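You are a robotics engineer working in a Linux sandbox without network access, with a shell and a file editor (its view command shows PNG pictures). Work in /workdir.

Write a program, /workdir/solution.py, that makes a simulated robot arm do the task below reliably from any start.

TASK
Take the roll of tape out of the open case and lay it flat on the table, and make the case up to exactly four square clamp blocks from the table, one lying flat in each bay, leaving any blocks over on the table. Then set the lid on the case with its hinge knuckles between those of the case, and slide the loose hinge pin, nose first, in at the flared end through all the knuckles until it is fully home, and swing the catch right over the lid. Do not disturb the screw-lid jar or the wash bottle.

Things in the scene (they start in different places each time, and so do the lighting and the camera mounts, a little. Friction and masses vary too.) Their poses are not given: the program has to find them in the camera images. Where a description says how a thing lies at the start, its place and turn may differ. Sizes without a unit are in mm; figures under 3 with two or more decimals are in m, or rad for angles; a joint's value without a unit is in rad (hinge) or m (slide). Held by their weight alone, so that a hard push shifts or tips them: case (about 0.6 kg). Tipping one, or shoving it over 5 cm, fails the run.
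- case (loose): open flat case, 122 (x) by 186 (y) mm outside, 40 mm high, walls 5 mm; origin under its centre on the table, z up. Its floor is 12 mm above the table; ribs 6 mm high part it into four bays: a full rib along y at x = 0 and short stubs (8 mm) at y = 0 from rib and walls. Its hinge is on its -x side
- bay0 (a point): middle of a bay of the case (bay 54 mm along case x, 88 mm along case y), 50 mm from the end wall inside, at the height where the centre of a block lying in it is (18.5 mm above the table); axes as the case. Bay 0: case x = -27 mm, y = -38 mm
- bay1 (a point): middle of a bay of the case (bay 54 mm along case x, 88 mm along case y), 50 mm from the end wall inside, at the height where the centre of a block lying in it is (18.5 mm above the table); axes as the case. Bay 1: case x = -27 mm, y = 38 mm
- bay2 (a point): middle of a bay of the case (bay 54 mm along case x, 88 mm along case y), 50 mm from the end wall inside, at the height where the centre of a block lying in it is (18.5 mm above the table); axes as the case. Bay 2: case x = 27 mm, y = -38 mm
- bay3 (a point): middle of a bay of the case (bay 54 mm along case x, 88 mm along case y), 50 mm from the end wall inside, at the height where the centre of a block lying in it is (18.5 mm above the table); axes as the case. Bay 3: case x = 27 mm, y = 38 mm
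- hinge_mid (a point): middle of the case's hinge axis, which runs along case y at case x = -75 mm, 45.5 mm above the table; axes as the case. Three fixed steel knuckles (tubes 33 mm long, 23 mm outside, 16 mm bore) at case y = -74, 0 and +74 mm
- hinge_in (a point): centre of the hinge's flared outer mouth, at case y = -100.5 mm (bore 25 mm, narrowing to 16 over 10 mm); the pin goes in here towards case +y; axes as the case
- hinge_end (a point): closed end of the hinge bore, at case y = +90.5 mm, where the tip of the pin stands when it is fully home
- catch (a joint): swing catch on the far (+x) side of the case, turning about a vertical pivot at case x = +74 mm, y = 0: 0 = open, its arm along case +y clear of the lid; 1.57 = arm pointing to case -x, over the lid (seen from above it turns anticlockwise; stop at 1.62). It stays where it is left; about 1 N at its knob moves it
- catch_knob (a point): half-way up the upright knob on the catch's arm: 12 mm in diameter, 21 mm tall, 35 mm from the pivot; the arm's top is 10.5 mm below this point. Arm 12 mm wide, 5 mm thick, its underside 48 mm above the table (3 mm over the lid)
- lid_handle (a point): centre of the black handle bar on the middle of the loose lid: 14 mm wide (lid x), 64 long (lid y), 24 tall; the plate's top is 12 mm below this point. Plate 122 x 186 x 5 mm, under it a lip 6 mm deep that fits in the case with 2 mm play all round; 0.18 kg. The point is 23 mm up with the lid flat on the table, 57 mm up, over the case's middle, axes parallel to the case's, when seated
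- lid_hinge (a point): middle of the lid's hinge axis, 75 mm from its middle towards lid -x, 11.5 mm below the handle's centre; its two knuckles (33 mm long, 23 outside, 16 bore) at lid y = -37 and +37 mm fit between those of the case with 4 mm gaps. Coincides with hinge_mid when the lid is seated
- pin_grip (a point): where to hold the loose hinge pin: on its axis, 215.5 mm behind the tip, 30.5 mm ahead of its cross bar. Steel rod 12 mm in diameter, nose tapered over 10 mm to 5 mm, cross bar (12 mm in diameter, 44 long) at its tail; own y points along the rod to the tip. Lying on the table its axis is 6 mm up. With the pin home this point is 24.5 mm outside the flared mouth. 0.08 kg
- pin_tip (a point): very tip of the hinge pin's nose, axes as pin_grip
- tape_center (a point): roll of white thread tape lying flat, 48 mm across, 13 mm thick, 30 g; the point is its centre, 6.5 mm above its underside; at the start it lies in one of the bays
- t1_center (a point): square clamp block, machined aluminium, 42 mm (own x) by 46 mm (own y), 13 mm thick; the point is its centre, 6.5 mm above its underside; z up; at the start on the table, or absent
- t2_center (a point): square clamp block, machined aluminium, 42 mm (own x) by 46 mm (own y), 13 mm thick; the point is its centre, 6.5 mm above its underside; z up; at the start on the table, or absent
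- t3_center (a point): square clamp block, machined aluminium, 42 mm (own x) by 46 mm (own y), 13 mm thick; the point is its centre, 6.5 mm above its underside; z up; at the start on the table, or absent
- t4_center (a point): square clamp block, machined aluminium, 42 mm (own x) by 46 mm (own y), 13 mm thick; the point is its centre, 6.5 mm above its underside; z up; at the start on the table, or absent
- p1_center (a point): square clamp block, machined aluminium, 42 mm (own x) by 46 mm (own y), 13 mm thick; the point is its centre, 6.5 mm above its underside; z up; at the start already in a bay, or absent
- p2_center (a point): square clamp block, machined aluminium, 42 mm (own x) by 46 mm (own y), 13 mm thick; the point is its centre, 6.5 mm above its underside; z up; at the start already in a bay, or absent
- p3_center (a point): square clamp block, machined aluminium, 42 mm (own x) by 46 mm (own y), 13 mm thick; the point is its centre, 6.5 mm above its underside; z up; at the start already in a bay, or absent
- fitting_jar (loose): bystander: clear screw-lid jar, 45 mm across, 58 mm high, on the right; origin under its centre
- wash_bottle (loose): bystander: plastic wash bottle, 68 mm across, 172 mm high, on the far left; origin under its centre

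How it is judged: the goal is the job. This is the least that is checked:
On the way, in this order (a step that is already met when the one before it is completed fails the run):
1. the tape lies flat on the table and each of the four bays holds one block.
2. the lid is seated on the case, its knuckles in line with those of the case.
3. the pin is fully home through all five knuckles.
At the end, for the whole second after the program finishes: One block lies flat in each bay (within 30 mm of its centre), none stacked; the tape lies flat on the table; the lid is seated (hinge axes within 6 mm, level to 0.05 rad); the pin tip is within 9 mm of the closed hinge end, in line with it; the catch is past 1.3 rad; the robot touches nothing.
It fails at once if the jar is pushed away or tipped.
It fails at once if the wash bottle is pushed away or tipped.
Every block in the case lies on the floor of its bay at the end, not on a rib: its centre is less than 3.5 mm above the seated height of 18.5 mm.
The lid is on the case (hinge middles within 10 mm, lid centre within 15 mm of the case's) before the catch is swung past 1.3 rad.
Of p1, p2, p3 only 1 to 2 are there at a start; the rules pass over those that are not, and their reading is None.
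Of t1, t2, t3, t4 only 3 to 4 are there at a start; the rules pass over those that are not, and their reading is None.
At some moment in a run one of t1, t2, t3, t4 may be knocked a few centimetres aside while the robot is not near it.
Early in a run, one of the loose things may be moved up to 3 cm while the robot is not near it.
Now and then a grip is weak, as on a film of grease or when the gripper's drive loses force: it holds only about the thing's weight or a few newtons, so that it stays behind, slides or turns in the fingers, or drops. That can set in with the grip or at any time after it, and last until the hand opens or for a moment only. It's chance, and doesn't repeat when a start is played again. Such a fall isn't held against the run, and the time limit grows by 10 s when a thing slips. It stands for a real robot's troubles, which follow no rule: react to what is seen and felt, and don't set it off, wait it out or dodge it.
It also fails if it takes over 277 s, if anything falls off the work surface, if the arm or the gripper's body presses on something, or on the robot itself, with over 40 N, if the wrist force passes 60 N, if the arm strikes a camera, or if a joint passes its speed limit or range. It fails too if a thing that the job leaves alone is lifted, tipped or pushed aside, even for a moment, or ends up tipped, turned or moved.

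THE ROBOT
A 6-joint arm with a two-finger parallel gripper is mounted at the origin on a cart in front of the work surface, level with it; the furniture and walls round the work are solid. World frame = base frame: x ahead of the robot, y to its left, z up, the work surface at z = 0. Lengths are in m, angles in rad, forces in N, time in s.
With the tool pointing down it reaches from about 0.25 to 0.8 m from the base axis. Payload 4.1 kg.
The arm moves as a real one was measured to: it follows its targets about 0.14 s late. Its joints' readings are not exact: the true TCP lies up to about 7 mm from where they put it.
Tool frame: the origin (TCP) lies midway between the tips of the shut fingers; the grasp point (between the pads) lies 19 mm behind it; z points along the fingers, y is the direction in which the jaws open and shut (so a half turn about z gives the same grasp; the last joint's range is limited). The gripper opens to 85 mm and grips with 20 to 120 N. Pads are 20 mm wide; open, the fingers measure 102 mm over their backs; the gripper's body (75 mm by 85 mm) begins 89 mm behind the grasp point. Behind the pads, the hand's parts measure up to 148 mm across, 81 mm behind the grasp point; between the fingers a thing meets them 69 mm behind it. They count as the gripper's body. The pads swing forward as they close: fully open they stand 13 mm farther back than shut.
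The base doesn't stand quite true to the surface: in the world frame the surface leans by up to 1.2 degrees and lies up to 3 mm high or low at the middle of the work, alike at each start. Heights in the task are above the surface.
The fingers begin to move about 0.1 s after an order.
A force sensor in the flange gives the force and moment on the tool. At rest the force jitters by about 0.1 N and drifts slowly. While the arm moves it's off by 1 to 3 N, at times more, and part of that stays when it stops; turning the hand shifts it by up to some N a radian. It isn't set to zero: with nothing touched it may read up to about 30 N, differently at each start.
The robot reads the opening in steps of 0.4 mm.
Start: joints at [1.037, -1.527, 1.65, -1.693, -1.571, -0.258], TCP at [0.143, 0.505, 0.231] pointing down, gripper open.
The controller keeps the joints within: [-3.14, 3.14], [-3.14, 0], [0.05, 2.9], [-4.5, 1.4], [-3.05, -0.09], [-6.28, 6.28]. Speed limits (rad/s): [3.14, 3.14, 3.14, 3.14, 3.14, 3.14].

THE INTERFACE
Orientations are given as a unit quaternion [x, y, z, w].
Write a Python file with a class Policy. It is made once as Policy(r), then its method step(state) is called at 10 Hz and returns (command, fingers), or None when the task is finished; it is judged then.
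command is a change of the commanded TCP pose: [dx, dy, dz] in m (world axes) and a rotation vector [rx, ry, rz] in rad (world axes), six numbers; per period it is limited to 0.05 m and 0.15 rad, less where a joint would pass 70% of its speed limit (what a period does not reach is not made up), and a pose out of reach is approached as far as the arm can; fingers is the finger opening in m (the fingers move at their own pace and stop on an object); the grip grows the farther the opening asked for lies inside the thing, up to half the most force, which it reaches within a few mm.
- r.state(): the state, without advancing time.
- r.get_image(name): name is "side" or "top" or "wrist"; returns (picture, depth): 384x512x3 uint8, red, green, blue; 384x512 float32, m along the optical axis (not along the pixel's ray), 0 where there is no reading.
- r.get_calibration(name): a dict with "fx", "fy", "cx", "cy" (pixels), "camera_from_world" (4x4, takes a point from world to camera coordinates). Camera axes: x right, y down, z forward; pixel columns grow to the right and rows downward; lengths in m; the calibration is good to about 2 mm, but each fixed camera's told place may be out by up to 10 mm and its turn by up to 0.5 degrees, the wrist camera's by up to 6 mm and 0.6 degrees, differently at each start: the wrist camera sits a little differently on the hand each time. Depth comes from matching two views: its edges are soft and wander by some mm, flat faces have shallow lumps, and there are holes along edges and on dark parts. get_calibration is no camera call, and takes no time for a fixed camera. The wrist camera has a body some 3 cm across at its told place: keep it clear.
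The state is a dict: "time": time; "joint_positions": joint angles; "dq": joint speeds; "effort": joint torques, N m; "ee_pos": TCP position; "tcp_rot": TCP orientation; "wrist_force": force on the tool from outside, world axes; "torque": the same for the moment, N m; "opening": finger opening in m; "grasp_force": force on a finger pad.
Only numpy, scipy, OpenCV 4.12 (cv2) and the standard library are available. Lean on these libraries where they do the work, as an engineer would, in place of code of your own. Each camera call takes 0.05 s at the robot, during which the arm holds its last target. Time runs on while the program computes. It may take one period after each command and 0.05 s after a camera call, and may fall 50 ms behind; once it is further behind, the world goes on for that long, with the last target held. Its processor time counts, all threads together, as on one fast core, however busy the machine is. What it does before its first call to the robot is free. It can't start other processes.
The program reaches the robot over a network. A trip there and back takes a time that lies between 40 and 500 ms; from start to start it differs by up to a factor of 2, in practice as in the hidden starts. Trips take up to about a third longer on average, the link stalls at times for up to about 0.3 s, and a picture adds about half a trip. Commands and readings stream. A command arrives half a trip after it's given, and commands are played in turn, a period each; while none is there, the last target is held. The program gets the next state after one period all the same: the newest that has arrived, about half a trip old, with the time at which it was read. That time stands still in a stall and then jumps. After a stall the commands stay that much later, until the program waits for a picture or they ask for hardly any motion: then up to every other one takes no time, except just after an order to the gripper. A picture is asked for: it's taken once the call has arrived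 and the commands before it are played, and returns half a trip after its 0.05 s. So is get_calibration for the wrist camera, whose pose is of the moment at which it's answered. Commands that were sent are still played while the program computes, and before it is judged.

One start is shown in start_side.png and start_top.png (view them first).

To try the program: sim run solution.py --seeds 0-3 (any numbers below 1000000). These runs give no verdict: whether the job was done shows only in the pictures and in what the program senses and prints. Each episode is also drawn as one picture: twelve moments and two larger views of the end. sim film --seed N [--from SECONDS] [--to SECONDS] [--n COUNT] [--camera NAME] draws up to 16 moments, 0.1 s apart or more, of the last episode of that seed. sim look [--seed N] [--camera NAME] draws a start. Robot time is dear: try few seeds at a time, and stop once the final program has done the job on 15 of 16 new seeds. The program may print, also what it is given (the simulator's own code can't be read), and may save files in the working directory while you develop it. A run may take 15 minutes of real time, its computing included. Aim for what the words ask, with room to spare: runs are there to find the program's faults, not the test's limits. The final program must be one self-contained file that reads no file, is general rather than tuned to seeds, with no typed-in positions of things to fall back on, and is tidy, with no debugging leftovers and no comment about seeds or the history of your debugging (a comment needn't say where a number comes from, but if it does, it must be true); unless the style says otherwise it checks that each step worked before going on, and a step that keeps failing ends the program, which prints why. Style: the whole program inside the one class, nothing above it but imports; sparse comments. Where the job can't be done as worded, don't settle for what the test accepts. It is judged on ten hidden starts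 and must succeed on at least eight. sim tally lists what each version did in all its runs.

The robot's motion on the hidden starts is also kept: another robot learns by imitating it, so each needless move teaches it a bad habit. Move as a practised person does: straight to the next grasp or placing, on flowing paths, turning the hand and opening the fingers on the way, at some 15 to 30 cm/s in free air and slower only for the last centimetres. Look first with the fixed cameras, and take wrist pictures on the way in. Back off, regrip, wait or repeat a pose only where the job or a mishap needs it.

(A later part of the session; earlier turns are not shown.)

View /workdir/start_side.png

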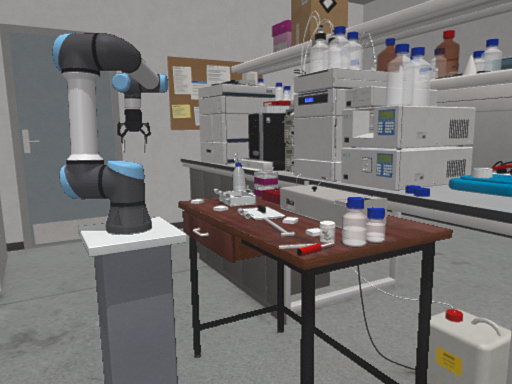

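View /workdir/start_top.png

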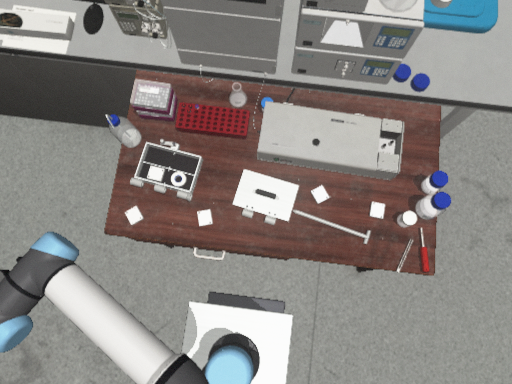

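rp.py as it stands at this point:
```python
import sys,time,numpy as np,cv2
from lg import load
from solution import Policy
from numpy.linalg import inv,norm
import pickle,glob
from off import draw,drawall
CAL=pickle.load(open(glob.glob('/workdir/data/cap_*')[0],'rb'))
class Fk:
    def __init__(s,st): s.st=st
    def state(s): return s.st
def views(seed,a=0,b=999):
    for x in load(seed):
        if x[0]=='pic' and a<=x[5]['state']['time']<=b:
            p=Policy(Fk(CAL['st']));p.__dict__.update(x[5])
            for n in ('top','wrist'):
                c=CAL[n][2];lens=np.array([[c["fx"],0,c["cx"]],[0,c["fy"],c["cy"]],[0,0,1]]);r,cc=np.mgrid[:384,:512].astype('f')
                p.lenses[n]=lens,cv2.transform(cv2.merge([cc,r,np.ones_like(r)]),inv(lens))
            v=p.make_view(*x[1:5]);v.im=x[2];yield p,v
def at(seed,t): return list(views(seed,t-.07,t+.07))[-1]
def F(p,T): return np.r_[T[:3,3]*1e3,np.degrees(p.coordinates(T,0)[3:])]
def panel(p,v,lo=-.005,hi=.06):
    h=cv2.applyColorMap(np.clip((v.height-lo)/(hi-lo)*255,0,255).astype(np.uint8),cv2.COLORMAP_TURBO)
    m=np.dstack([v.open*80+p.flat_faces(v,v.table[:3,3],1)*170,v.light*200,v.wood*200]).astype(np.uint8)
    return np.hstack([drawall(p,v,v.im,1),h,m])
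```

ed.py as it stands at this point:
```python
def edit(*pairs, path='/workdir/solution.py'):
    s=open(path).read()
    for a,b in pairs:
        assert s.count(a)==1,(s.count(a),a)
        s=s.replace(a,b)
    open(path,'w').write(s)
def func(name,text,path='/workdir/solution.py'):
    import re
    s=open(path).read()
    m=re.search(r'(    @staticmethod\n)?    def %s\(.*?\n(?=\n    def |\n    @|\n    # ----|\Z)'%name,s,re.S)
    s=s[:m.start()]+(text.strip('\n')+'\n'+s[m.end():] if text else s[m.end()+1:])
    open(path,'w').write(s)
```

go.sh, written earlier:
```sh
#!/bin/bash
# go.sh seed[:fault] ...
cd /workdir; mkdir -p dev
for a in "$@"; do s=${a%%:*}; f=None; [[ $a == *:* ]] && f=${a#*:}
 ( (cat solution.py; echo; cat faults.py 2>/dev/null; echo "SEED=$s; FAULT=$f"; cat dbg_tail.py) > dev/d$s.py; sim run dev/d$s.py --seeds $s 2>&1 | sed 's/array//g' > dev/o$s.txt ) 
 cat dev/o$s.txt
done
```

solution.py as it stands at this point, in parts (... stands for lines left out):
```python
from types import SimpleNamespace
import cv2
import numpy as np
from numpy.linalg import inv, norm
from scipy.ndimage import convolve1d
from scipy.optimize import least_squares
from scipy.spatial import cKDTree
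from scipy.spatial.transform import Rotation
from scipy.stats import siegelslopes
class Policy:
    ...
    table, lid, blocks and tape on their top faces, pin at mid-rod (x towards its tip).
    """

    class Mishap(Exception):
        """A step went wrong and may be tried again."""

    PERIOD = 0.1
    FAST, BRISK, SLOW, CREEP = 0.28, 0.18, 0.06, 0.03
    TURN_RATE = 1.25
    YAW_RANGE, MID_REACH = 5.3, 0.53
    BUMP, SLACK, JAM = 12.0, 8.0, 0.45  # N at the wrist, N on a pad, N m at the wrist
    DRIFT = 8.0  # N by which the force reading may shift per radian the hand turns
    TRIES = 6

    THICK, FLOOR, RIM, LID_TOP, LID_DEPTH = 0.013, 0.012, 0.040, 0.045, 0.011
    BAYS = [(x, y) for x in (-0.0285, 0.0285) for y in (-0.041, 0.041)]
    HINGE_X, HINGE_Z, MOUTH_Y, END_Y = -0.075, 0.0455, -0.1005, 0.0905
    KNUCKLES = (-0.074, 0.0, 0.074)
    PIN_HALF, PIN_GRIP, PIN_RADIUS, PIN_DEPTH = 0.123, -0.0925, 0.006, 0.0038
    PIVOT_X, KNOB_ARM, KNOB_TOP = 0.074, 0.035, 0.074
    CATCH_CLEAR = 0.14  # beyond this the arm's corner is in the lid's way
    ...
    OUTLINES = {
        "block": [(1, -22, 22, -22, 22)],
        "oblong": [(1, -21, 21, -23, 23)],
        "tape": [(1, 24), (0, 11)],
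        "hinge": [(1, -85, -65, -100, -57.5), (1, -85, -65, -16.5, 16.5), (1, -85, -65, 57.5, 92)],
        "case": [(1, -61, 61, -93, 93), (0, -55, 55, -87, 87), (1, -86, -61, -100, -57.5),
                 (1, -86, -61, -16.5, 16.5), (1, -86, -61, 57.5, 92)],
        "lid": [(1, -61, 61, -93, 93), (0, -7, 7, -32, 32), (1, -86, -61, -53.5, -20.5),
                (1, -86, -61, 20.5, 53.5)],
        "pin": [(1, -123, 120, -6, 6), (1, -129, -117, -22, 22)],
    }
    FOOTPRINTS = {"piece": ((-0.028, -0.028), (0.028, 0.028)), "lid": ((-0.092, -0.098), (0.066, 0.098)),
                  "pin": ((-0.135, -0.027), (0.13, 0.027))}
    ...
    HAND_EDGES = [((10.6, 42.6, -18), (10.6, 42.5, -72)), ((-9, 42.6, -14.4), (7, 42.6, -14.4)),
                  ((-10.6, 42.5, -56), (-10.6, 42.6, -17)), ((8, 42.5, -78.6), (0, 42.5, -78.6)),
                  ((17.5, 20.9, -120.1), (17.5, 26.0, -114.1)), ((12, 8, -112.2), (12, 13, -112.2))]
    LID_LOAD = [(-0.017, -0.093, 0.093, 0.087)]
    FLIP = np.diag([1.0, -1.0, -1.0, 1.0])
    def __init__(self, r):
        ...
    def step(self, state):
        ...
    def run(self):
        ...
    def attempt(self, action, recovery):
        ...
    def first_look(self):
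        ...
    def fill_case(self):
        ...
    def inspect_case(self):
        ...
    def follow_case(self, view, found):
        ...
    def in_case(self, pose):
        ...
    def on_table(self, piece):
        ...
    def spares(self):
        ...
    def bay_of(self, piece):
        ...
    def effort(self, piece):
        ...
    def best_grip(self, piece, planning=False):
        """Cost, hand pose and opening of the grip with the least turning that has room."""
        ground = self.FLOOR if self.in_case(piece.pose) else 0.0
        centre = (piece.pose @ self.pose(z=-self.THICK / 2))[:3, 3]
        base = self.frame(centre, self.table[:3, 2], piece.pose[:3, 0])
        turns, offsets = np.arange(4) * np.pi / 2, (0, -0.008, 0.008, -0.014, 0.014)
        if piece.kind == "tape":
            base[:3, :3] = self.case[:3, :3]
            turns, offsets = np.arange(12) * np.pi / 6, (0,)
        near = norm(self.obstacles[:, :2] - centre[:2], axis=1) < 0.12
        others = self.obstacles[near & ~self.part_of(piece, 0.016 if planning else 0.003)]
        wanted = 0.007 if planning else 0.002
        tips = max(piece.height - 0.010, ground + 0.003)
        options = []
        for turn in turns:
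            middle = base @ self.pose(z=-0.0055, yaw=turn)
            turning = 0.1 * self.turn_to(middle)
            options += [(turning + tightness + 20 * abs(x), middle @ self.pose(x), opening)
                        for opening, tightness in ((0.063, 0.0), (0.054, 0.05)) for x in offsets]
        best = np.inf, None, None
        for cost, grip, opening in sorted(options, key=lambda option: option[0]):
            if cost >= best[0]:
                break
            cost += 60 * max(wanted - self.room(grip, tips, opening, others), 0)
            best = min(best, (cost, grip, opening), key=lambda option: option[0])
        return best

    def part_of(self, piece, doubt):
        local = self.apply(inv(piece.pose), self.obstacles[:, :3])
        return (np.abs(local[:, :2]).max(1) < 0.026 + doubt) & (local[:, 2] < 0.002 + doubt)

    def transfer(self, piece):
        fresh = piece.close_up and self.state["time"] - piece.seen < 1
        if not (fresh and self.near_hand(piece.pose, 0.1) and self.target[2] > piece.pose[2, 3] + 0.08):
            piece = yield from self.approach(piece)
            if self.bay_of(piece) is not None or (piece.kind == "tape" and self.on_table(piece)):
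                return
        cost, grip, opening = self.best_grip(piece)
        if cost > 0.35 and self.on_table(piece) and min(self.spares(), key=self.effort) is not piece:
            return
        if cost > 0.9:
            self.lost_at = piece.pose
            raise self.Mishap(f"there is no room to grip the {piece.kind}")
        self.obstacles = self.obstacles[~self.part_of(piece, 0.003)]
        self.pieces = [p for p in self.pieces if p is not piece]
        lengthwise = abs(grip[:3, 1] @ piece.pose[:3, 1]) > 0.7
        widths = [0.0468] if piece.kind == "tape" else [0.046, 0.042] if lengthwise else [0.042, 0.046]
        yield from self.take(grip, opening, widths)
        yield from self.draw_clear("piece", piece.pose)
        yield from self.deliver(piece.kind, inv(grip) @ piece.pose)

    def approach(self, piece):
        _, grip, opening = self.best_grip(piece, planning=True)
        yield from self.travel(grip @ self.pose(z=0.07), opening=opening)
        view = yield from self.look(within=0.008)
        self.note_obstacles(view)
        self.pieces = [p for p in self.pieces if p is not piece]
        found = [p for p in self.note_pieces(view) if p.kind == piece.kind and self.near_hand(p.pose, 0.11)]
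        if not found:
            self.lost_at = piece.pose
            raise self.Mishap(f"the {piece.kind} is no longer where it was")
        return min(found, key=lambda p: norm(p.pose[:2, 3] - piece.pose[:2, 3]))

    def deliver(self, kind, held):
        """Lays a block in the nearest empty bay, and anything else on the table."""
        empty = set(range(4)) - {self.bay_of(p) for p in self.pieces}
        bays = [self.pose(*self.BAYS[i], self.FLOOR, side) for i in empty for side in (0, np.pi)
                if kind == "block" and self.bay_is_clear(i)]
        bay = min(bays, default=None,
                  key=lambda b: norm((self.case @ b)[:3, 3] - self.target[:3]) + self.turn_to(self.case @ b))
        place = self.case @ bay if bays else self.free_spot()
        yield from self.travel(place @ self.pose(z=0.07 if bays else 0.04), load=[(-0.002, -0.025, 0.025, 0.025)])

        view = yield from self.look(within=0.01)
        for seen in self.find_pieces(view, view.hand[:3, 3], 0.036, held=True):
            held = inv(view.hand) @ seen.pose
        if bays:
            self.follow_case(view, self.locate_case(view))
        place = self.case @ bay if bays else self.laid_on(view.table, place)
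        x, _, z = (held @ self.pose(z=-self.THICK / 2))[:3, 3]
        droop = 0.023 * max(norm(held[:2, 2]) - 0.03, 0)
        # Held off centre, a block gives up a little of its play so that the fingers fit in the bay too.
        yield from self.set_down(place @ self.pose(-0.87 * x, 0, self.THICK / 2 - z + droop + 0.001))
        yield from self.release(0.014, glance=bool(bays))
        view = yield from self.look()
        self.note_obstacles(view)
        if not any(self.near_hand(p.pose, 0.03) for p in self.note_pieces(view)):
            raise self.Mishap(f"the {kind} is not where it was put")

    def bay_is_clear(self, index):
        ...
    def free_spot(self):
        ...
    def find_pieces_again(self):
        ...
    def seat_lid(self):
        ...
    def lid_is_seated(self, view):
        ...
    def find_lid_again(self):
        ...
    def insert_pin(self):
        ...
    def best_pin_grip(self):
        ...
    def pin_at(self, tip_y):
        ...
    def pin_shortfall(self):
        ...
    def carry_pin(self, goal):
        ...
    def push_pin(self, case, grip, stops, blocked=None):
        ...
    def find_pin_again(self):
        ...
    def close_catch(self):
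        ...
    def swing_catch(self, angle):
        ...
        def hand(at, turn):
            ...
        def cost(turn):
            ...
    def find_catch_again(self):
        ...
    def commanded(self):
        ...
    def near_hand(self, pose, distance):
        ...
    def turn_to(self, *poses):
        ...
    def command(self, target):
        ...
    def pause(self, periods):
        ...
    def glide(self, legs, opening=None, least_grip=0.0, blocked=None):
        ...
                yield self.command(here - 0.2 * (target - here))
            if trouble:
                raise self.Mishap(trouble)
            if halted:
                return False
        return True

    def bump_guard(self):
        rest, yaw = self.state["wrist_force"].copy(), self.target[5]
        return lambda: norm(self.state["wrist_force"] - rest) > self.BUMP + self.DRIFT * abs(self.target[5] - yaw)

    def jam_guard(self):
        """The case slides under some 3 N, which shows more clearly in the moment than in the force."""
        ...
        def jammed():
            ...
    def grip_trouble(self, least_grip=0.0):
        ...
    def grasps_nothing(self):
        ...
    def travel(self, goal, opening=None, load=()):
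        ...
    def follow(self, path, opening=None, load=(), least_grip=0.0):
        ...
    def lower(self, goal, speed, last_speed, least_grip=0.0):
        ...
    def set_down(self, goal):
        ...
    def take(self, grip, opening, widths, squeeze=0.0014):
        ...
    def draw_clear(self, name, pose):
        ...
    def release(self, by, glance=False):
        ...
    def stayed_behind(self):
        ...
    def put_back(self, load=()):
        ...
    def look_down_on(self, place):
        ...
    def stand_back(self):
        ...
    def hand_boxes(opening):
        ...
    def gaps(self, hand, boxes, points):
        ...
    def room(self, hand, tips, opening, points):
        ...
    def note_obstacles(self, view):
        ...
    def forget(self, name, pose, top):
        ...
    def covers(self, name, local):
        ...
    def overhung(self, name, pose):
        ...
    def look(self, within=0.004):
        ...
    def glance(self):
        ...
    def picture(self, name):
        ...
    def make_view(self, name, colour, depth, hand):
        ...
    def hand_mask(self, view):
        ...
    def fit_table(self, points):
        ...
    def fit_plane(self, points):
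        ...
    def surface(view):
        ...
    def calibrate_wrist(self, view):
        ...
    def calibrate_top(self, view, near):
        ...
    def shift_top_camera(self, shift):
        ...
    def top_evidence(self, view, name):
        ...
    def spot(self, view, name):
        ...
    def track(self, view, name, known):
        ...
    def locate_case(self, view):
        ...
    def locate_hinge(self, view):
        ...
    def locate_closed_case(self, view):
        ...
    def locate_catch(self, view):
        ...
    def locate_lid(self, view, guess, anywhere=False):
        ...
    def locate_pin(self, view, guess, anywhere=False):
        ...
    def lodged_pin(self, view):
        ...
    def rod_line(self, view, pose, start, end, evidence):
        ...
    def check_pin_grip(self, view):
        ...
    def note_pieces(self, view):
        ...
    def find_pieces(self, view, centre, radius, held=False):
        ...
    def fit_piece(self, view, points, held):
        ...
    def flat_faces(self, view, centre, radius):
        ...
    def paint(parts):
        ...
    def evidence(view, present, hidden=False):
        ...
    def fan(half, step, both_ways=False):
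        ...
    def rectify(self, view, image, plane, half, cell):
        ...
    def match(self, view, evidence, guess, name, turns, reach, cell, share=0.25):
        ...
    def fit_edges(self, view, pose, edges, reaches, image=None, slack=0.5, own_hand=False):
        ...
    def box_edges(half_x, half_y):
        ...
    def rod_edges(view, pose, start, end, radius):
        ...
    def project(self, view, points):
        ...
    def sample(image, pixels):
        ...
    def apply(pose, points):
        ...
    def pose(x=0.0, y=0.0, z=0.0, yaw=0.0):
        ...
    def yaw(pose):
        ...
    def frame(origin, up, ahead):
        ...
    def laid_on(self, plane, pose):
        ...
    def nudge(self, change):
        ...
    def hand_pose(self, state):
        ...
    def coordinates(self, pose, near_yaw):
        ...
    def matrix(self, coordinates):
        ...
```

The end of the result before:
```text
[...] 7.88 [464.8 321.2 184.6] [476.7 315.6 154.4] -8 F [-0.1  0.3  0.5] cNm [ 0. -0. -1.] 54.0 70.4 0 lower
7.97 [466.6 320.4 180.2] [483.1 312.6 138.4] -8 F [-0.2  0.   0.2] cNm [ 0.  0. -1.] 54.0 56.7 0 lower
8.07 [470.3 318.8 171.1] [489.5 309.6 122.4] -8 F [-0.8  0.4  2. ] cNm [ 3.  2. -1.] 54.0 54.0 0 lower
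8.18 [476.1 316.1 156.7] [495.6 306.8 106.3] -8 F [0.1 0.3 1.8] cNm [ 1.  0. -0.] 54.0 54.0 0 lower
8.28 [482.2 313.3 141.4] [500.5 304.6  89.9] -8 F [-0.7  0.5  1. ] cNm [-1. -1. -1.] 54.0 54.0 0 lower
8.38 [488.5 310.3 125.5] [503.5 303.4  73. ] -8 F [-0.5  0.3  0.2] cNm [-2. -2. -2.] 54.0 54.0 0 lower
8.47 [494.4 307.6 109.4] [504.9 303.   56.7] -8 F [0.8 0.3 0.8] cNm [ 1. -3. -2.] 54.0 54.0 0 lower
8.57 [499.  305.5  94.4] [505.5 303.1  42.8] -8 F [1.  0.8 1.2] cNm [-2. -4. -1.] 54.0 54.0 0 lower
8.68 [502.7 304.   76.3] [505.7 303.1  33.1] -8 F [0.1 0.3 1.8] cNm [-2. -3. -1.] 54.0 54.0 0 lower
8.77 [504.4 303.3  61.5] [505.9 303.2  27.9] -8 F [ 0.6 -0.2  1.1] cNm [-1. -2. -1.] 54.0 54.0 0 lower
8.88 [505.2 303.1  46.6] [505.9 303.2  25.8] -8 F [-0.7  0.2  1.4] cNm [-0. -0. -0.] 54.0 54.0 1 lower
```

```bash
cd /workdir && cat > t1.py <<'E'
from rp import *
from scipy.spatial.transform import Rotation as R
np.set_printoptions(precision=2,suppress=True,linewidth=170)
import os
for s in range(20):
    if not os.path.exists(f'data/run_{s}.pkl'): continue
    V=list(views(s,0,4))
    (p0,v0),(p1,v1)=V[:2]
    d=inv(p0.mounts['wrist'])@p1.mounts['wrist']
    print(s,'corr',d[:3,3]*1e3,np.degrees(R.from_matrix(d[:3,:3]).as_rotvec()),'told',F(p0,v0.table)[3:5],'cal',F(p1,v1.table)[3:5],'top',F(p0,V[2][1].table)[3:5], 'next',F(p0,V[4][1].table)[3:5] if len(V)>4 else '')
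ims=[]
for s in (18,19):
    V=list(views(s,0,1));p,v=V[1]
    im=cv2.resize(v.im[...,::-1],None,fx=3,fy=3,interpolation=cv2.INTER_CUBIC)
    o=np.array(p.HAND_EDGES)/1000;E=np.vstack([o,o[:,::-1]*(1,-1,1)])
    for vv,c in((V[0][1],(0,0,255)),(v,(0,255,0))):
      for e in E:
        px=(p.project(vv,p.apply(v.hand@p.FLIP,e))+.5)*3-.5
        cv2.line(im,tuple(px[0].round().astype(int).tolist()),tuple(px[1].round().astype(int).tolist()),c,1)
    ims.append(im[500:])
cv2.imwrite('a.png',np.vstack(ims))
E
python3 t1.py
```

View /workdir/a.png

```text
0 corr [-2.92 -2.6   2.63] [0.16 0.4  0.31] told [ 0.91 -0.9 ] cal [ 0.94 -1.39] top [ 0.63 -0.8 ] next [ 0.21 -1.44]
1 corr [ 3.3  -1.48  2.09] [0.2  0.19 0.22] told [ 0.79 -1.22] cal [ 0.92 -1.51] top [ 0.88 -0.81] next [ 0.21 -1.49]
2 corr [-0.85 -3.42 -0.02] [ 0.01 -0.18 -0.32] told [ 0.84 -1.67] cal [ 0.93 -1.44] top [ 0.73 -0.9 ] next [ 0.36 -1.48]
3 corr [-1.05  0.54  4.25] [0.17 0.25 0.09] told [ 0.8  -1.12] cal [ 0.89 -1.42] top [ 0.19 -0.63] next [ 0.31 -1.44]
4 corr [-0.25  3.02 -2.1 ] [0.11 0.03 0.31] told [ 0.81 -1.12] cal [ 0.89 -1.25] top [ 0.63 -0.59] next [ 0.49 -1.4 ]
5 corr [-1.9   4.65  0.64] [-0.15  0.01 -0.32] told [ 0.96 -1.44] cal [ 0.84 -1.34] top [ 0.59 -0.73] next [ 0.47 -1.34]
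6 corr [-2.25 -0.43  5.77] [0.18 0.11 0.13] told [ 0.75 -1.21] cal [ 0.89 -1.39] top [ 0.27 -1.02] next [ 0.4  -1.43]
7 corr [2.   0.71 2.96] [ 0.33 -0.19  0.3 ] told [ 0.54 -1.35] cal [ 0.89 -1.33] top [ 0.58 -1.12] next [ 0.32 -1.43]
8 corr [ 1.98 -1.    2.63] [ 0.11 -0.17 -0.32] told [ 0.71 -1.47] cal [ 0.88 -1.27] top [ 0.49 -0.85] next [ 0.24 -1.43]
9 corr [-2.32 -0.76  3.65] [-0.38 -0.12  0.  ] told [ 1.21 -1.64] cal [ 0.88 -1.42] top [ 0.53 -0.93] next [ 0.43 -1.44]
10 corr [ 2.85 -1.93 -1.78] [0.05 0.28 0.22] told [ 0.96 -1.04] cal [ 0.92 -1.36] top [ 0.93 -0.74] next [ 0.26 -1.49]
11 corr [-0.84 -3.04 -1.28] [ 0.16 -0.47 -0.13] told [ 0.61 -1.81] cal [ 0.89 -1.4 ] top [ 0.5  -0.53] next [ 0.32 -1.49]
12 corr [-0.63  1.37  5.85] [ 0.03  0.28 -0.13] told [ 0.94 -1.12] cal [ 0.91 -1.37] top [ 0.75 -1.01] next [ 0.4  -1.38]
13 corr [-2.57 -0.97  4.54] [-0.28 -0.3  -0.16] told [ 1.17 -1.71] cal [ 1.   -1.32] top [ 0.65 -1.17] next [ 0.37 -1.49]
14 corr [-2.19 -2.25  2.29] [-0.03  0.21 -0.01] told [ 1.08 -1.17] cal [ 0.99 -1.35] top [ 0.41 -0.75] next [ 0.36 -1.5 ]
15 corr [4.04 1.48 5.34] [ 0.5   0.38 -0.02] told [ 0.5  -1.05] cal [ 0.88 -1.53] top [ 0.79 -0.6 ] next [ 0.27 -1.41]
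16 corr [ 0.83 -2.54  4.02] [ 0.31 -0.11 -0.21] told [ 0.74 -1.49] cal [ 1.08 -1.43] top [ 0.13 -0.83] next [ 0.4  -1.58]
17 corr [0.82 2.61 6.38] [-0.05 -0.14 -0.38] told [ 0.81 -1.56] cal [ 0.83 -1.33] top [ 0.69 -0.65] next [ 0.33 -1.4 ]
18 corr [-1.46  0.1   4.02] [ 1.45  0.05 -0.28] told [ 0.89 -1.41] cal [ 2.3  -1.78] top [ 0.87 -0.74] next [ 0.17 -2.89]
19 corr [ 2.   -1.6   1.78] [-0.29  0.16 -0.51] told [ 1.3  -1.44] cal [ 1.03 -1.39] top [ 0.69 -0.93] next [ 0.34 -1.53]
```

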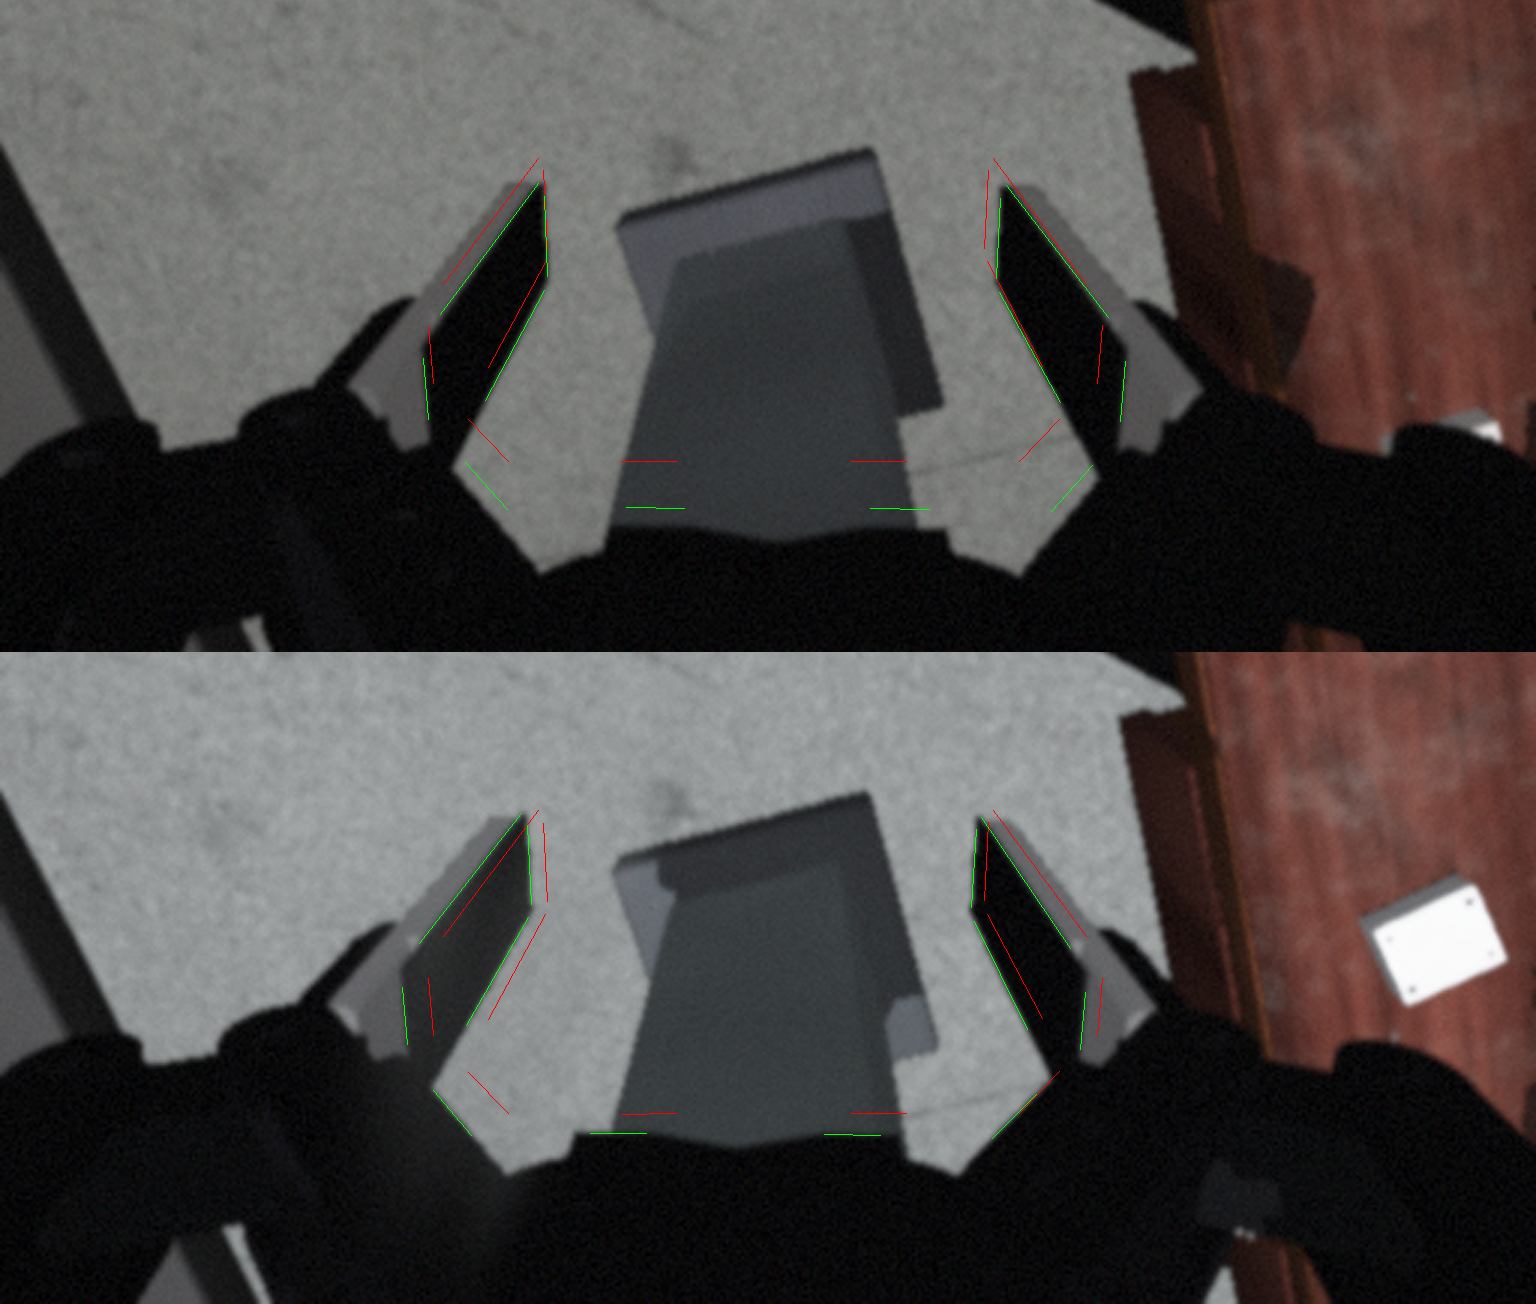

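```bash
cd /workdir && cat > t1.py <<'E'
from rp import *
from scipy.spatial.transform import Rotation as R
np.set_printoptions(precision=2,suppress=True,linewidth=170)
import copy
rng=np.random.default_rng(0)
D=[]
for s in range(20):
    p,v=next(views(s,0,4)); v.open[:]=1; D.append((p,v))
o=np.array(p.HAND_EDGES)/1000;E=np.vstack([o,o[:,::-1]*(1,-1,1)])
def cal(p,v,cam,re):
    v=copy.copy(v);v.camera=cam
    seen=p.fit_edges(v,v.hand@p.FLIP,E,re,own_hand=True)
    return v.hand@p.FLIP@inv(seen)@cam
T=[cal(p,v,v.camera,(24,16,12,8,4,3,3)) for p,v in D]
for (p,v),t in zip(D,T):
    d=inv(v.camera)@t; print((inv(v.hand)@t-inv(v.hand)@v.camera)[:3,3]*1e3,np.degrees(R.from_matrix(d[:3,:3]).as_rotvec()))
for re in [(15,8,4,3,3),(15,15,12,8,4,3),(24,16,12,6,3,3),(30,20,12,6,3,3)]:
    bad=0;n=0;t0=time.time();rng=np.random.default_rng(0)
    for (p,v),t in zip(D,T):
        for k in range(25):
            cam=v.hand@p.pose(*rng.uniform(-.006,.006,3))@inv(v.hand)@t@p.nudge(np.r_[0,0,0,rng.uniform(-.01,.01,3)])
            d=inv(t)@cal(p,v,cam,re); n+=1
            bad+= norm(d[:3,3])>.0005 or norm(R.from_matrix(d[:3,:3]).as_rotvec())>.003
    print(re,bad,n,(time.time()-t0)/n)
E
python3 t1.py
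```

```text
[ 1.96  2.92 -3.14] [0.16 0.4  0.31]
[ 0.98 -3.3  -2.36] [0.2  0.19 0.22]
[ 3.34  0.85 -0.74] [ 0.01 -0.17 -0.32]
[-1.47  1.05 -4.03] [0.17 0.25 0.08]
[-2.48  0.25  2.72] [0.11 0.03 0.31]
[-4.68  1.9   0.41] [-0.15  0.01 -0.31]
[-0.86  2.25 -5.73] [0.18 0.11 0.13]
[-1.35 -2.   -2.73] [ 0.33 -0.19  0.3 ]
[ 0.39 -1.99 -2.78] [ 0.11 -0.17 -0.32]
[-0.07  2.32 -3.72] [-0.37 -0.12  0.  ]
[ 2.28 -2.85  1.31] [0.05 0.28 0.22]
[3.25 0.84 0.58] [ 0.16 -0.47 -0.13]
[-2.63  0.63 -5.4 ] [ 0.03  0.28 -0.12]
[-0.05  2.57 -4.64] [-0.28 -0.3  -0.16]
[ 1.69  2.19 -2.74] [-0.03  0.21 -0.01]
[-2.62 -4.04 -4.88] [ 0.5   0.38 -0.02]
[ 1.59 -0.83 -4.49] [ 0.3  -0.11 -0.21]
[-3.96 -0.82 -5.64] [-0.05 -0.15 -0.39]
[ 2.35  1.46 -5.47] [ 0.12  0.03 -0.35]
[ 1.17 -2.   -2.09] [-0.29  0.16 -0.51]
(15, 8, 4, 3, 3) 33 500 0.04028860950469971
(15, 15, 12, 8, 4, 3) 12 500 0.050139212131500244
(24, 16, 12, 6, 3, 3) 6 500 0.050821556091308596
(30, 20, 12, 6, 3, 3) 2 500 0.0501591796875
```

```bash
cd /workdir && sed -i 's/^for re in .*/for re in [(30,30,20,10,4,3),(36,24,16,8,4,3),(24,24,24,12,4,3),(20,30,30,12,4,3)]:/; s/    d=inv(v.camera)@t; print.*/    pass/' t1.py && python3 t1.py
cat > t2.py <<'E'
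from rp import *
p,v=at(19,7.55)
p.follow_case(v,p.locate_case(v));p.note_obstacles(v);P=p.note_pieces(v)
t=[q for q in P if q.kind=='tape'][0]
print(p.best_grip(t)[::2])
cv2.imwrite('a.png',panel(p,v))
E
python3 t2.py
```

View /workdir/a.png

```text
(30, 30, 20, 10, 4, 3) 0 500 0.05785801982879639
(36, 24, 16, 8, 4, 3) 0 500 0.05659642267227173
(24, 24, 24, 12, 4, 3) 1 500 0.055854506015777586
(20, 30, 30, 12, 4, 3) 0 500 0.058152317047119144
(np.float64(0.30534442546411666), 0.054)
```

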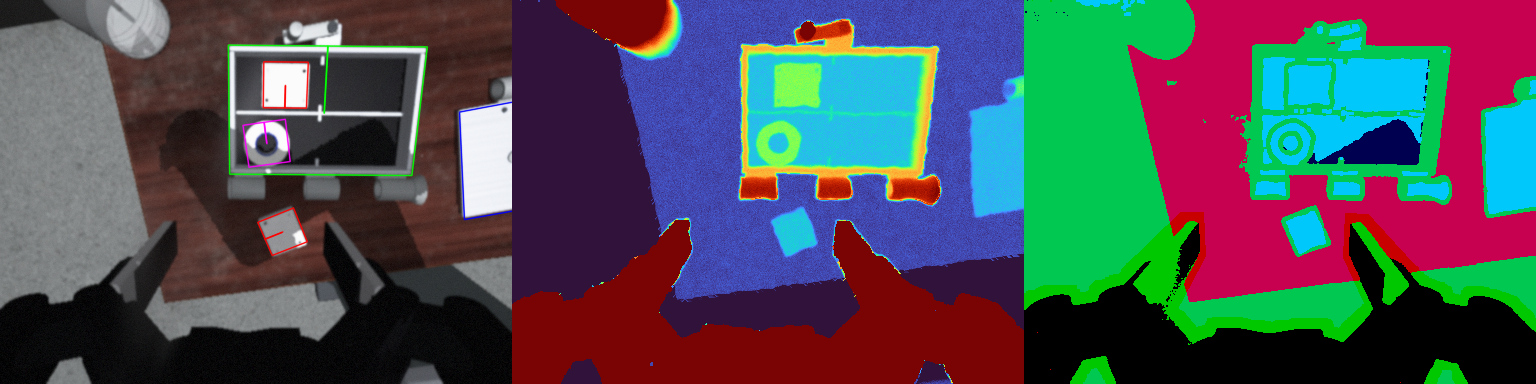

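```bash
cd /workdir && cat > e.py <<'E'
from ed import *
edit(("(15, 8, 4, 3, 3)","(30, 30, 20, 10, 4, 3)"),
("""            cost += 60 * max(wanted - self.room(grip, tips, opening, others), 0)
""","""            cost += 60 * max(wanted - self.room(grip, tips, opening, others), 0)
            if ground and tips < self.RIM and not self.within_walls(grip, opening):
                cost += 1
"""),
("""    def part_of(self, piece, doubt):""","""    def within_walls(self, grip, opening):
        fingers = self.apply(inv(self.case) @ grip, self.box_edges(0.011, opening / 2 + 0.009)[:, 0])
        return (np.abs(fingers[:, :2]) < (0.056, 0.088)).all()

    def part_of(self, piece, doubt):"""),
("""        if cost > 0.9:
            self.lost_at = piece.pose
""","""        if cost > 0.9:
            self.lost_at = piece.pose
            if self.in_case(piece.pose):
                yield from self.draw_inwards(piece)
"""),
("""        view = yield from self.look(within=0.008)
        self.note_obstacles(view)
""","""        view = yield from self.look(within=0.008)
        if self.in_case(piece.pose):
            self.follow_case(view, self.locate_case(view))
        self.note_obstacles(view)
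"""),
("""    def deliver(self, kind, held):""",'''    def draw_inwards(self, piece):
        """Rests the fingertips on a cornered piece and slides it away from the case's walls."""
        place = (inv(self.case) @ piece.pose)[:3, 3]
        way = np.clip(place[:2], (-0.028, -0.038), (0.028, 0.038)) - place[:2]
        top = min((self.case @ self.pose(*place, side) for side in (0, np.pi)), key=self.turn_to)
        doubt = 0.002 + 0.022 * norm((inv(self.case) @ piece.pose)[:2, 2])
        self.fingers = 0.022
        yield from self.lower(top @ self.pose(z=doubt), self.BRISK, self.CREEP)
        yield from self.pause(4)
        yield from self.glide([(top @ self.pose(z=-0.003), self.FEEL)], blocked=self.bump_guard(self.TOUCH))
        pressing = self.commanded() @ self.pose(z=-0.0003)
        inwards = self.pose(*self.case[:3, :2] @ way) @ pressing
        yield from self.glide([(pressing, self.FEEL), (inwards, self.CREEP)], blocked=self.bump_guard(2 * self.BUMP))

    def deliver(self, kind, held):'''),
("FAST, BRISK, SLOW, CREEP = 0.28, 0.18, 0.06, 0.03","FAST, BRISK, SLOW, CREEP, FEEL = 0.28, 0.18, 0.06, 0.03, 0.0015"),
("    BUMP, SLACK, JAM = 12.0, 8.0, 0.45  # N at the wrist, N on a pad, N m at the wrist\n","    TOUCH, BUMP = 2.0, 12.0  # N at the wrist\n    SLACK, JAM = 8.0, 0.45  # N on a pad, N m at the wrist\n"),
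("def bump_guard(self):","def bump_guard(self, limit=BUMP):"),
("rest) > self.BUMP + self.DRIFT","rest) > limit + self.DRIFT"),
)
E
python3 e.py; ./go.sh "19:faults(('transfer',1,.5,.008,2),('transfer',3,.7,.008,2),('transfer',5,.7,.008,2),('lid',1,.1,.008,4),('pin',1,.6,.0082,40),('catch',1,.2,.02,8))"
```

```text
seed 19: ran (95.67 s, 0.53 s of it while the program computed)
  peaks (forces smoothed over 0.04 s; joint_speed as a share of its limit): {'wrist_N': 7.22, 'joint_speed': 0.39}
  printed:
    3.2 catch now 0.22
    3.2 case [528.  243.4  12.1   0.3  -1.5  -8.3] 0.68 catch 0.22
    3.2 pieces t[-27.   40.   24.8  -0.1  -0.1   8.4] 3
    4.9 took [0.0468] 45.4 15 N
    5.4 INJECT transfer
    5.9 s, fill_case: it slipped out of the fingers
    7.5 case [529.2 244.4  12.8   0.4  -1.6  -8.3] 0.73 catch 0.21
    7.5 pieces t[-31.3  55.3  24.8   0.2   0.2   8.5] 3
    12.8 BUMP /transfer
    14.0 s, fill_case: there is no room to grip the tape
    15.9 case [529.1 243.8  12.6   0.4  -1.6  -8.3] 0.76 catch 0.23
    15.9 pieces b[-133.    34.2   12.9    0.8    0.   113.9] t[-27.7  38.5  24.8  -0.2   0.    9. ] 3
    17.8 took [0.0468] 45.4 14 N
    19.4 held [('tape', ([-0.8, -0.2, 10.3, -0.1,  0.2,  9.6]))]
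    20.9 pieces t[-50.4 160.   12.4  -0.1   0.1   8.2] 2
    22.6 pieces b[-134.9   36.4   13.     0.2   -0.   113.3] 2
    24.0 took [0.042, 0.046] 40.6 15 N
    24.8 INJECT transfer
    25.8 s, fill_case: it slipped out of the fingers
    27.2 catch now 0.29
    27.2 case [528.7 244.   12.8   0.4  -1.5  -8.3] 0.74 catch 0.29
    27.2 pieces b[-113.8   53.    12.9   -0.1   -0.4  104.5] 3
    29.1 took [0.042, 0.046] 40.6 11 N
    31.1 held [('block', ([-0.4,  1.2, 10.9,  0.1,  0.2, 90. ]))]
    31.1 catch now 0.21
    31.1 case [527.3 244.1  11.7   0.4  -1.5  -8.1] 0.64 catch 0.21
    32.8 pieces b[ 27.6  37.3  24.5  -0.2   0.5 179.5] b[-28.5  40.7  24.5   0.3   0.1  90.2] 3
    35.5 pieces b[  58.  -408.8   11.    -0.4    0.3  138.8] 1
    36.9 took [0.042, 0.046] 40.6 15 N
    37.6 INJECT transfer
    38.1 s, fill_case: it slipped out of the fingers
    39.8 pieces 2
    41.8 took [0.042, 0.046] 40.6 15 N
    43.8 held [('block', ([-7.9, -1.3, 10.1, -0.1, -0.1, 91.5]))]
    43.8 case [527.1 240.   10.6   0.2  -1.5  -8.1] 0.72 catch 0.18
    45.5 pieces b[ 26.8 -41.4  24.5   0.5  -0.2  91.6] 2
    48.4 pieces b[  44.2 -571.9   11.    -0.3    0.9   34. ] 1
    49.8 took [0.046, 0.042] 44.6 15 N
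    53.0 held [('block', ([ -0.3,   0.2,  11.2,  -0.1,  -0.1, 179.9]))]
    53.0 case [526.6 240.8  11.2   0.3  -1.5  -8.3] 0.67 catch 0.21
    54.6 pieces b[ 26.4 -40.9  24.3  -0.4  -0.1  91.9] b[ -28.9  -41.    24.4    0.2   -0.  -180. ] 4
    57.1 took [0.012] 10.6 9 N
    57.3 INJECT catch
    58.1 catch now 0.10
    60.2 lid/case [ -41.5 -250.4   10.1   -0.4    0.3 -168.6] hand/lid [-4.9  0.7 81.8 -0.8 -0.2 89.7] 0.93
    61.8 took [0.014] 12.6 16 N
    62.0 INJECT lid
    62.8 s, seat_lid: it slipped out of the fingers
    64.3 lid/case [ -41.7 -249.9   10.1   -0.4    0.3 -168.5] hand/lid [-0.3  0.1 81.  -0.   0.  90.2] 0.93
    65.7 took [0.014] 12.6 15 N
    69.3 lid/case [-0.8 -1.1 79.7 -0.   0.1 -0. ] hand/lid [ 0.7  0.9  6.8  0.  -0.  89.9] 0.91
    69.3 hinge d [ 2.   0.3  0.9  0.2  0.1 -0.8] 0.89
    70.8 lid/case [-0.2  0.3 43.7 -0.   0.   0. ] hand/lid [ 0.8  0.5  8.7  0.  -0.  89.8] 0.7
    70.8 hinge d [-0.4 -0.  -1.  -0.  -0.   0. ] 0.8
    74.1 pin/home [-469.6  -61.2  -40.5    0.5    0.5    0.3] 0.98
    75.6 took [0.012] 4.0 61 N
    76.3 INJECT pin
    76.6 s, insert_pin: the grip has gone slack
    77.1 s, insert_pin: it slipped out of the fingers
    78.7 pin/home [-357.8  -36.2  -39.7    0.3    0.4    0.1] 0.98
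    80.2 pin/home [-356.9  -34.4  -40.4    0.4    0.5    0.2] 0.98
    81.7 took [0.012] 4.0 61 N
    83.3 hand/pin [-92.5  -0.   -2.4   0.   -0.    0. ]
    84.8 hand/pin [-92.5  -0.1  -2.3   0.    0.1  -0.7]
    88.2 lid/case [-2.   1.1 44.3 -0.1  0.1 -0.1] hand/lid [ -72.8 -126.2   -1.6    0.1   -0.1   90.1] 0.69
    88.2 closed [526.2 241.9  10.6   0.3  -1.3  -9.2] catch 0.10
    88.2 pin/home [-0.5  0.   0.   0.   0.  -0. ] 0.69
    90.2 lid/case [ 3.4 -0.6 45.2  0.2 -0.   0.3] hand/lid [67.2 35.1 54.6 -0.2  0.  95.4] 0.64
    90.2 closed [529.3 240.6  11.1   0.5  -1.4  -9. ] catch 0.14
    91.4 took [0.012] 10.6 10 N
    93.5 catch now 1.56
    Done: four blocks in, tape out, lid seated, pin home, catch closed.
seed 19 drawn, picture: /workdir/pics/film_47_19.png
1 run
```

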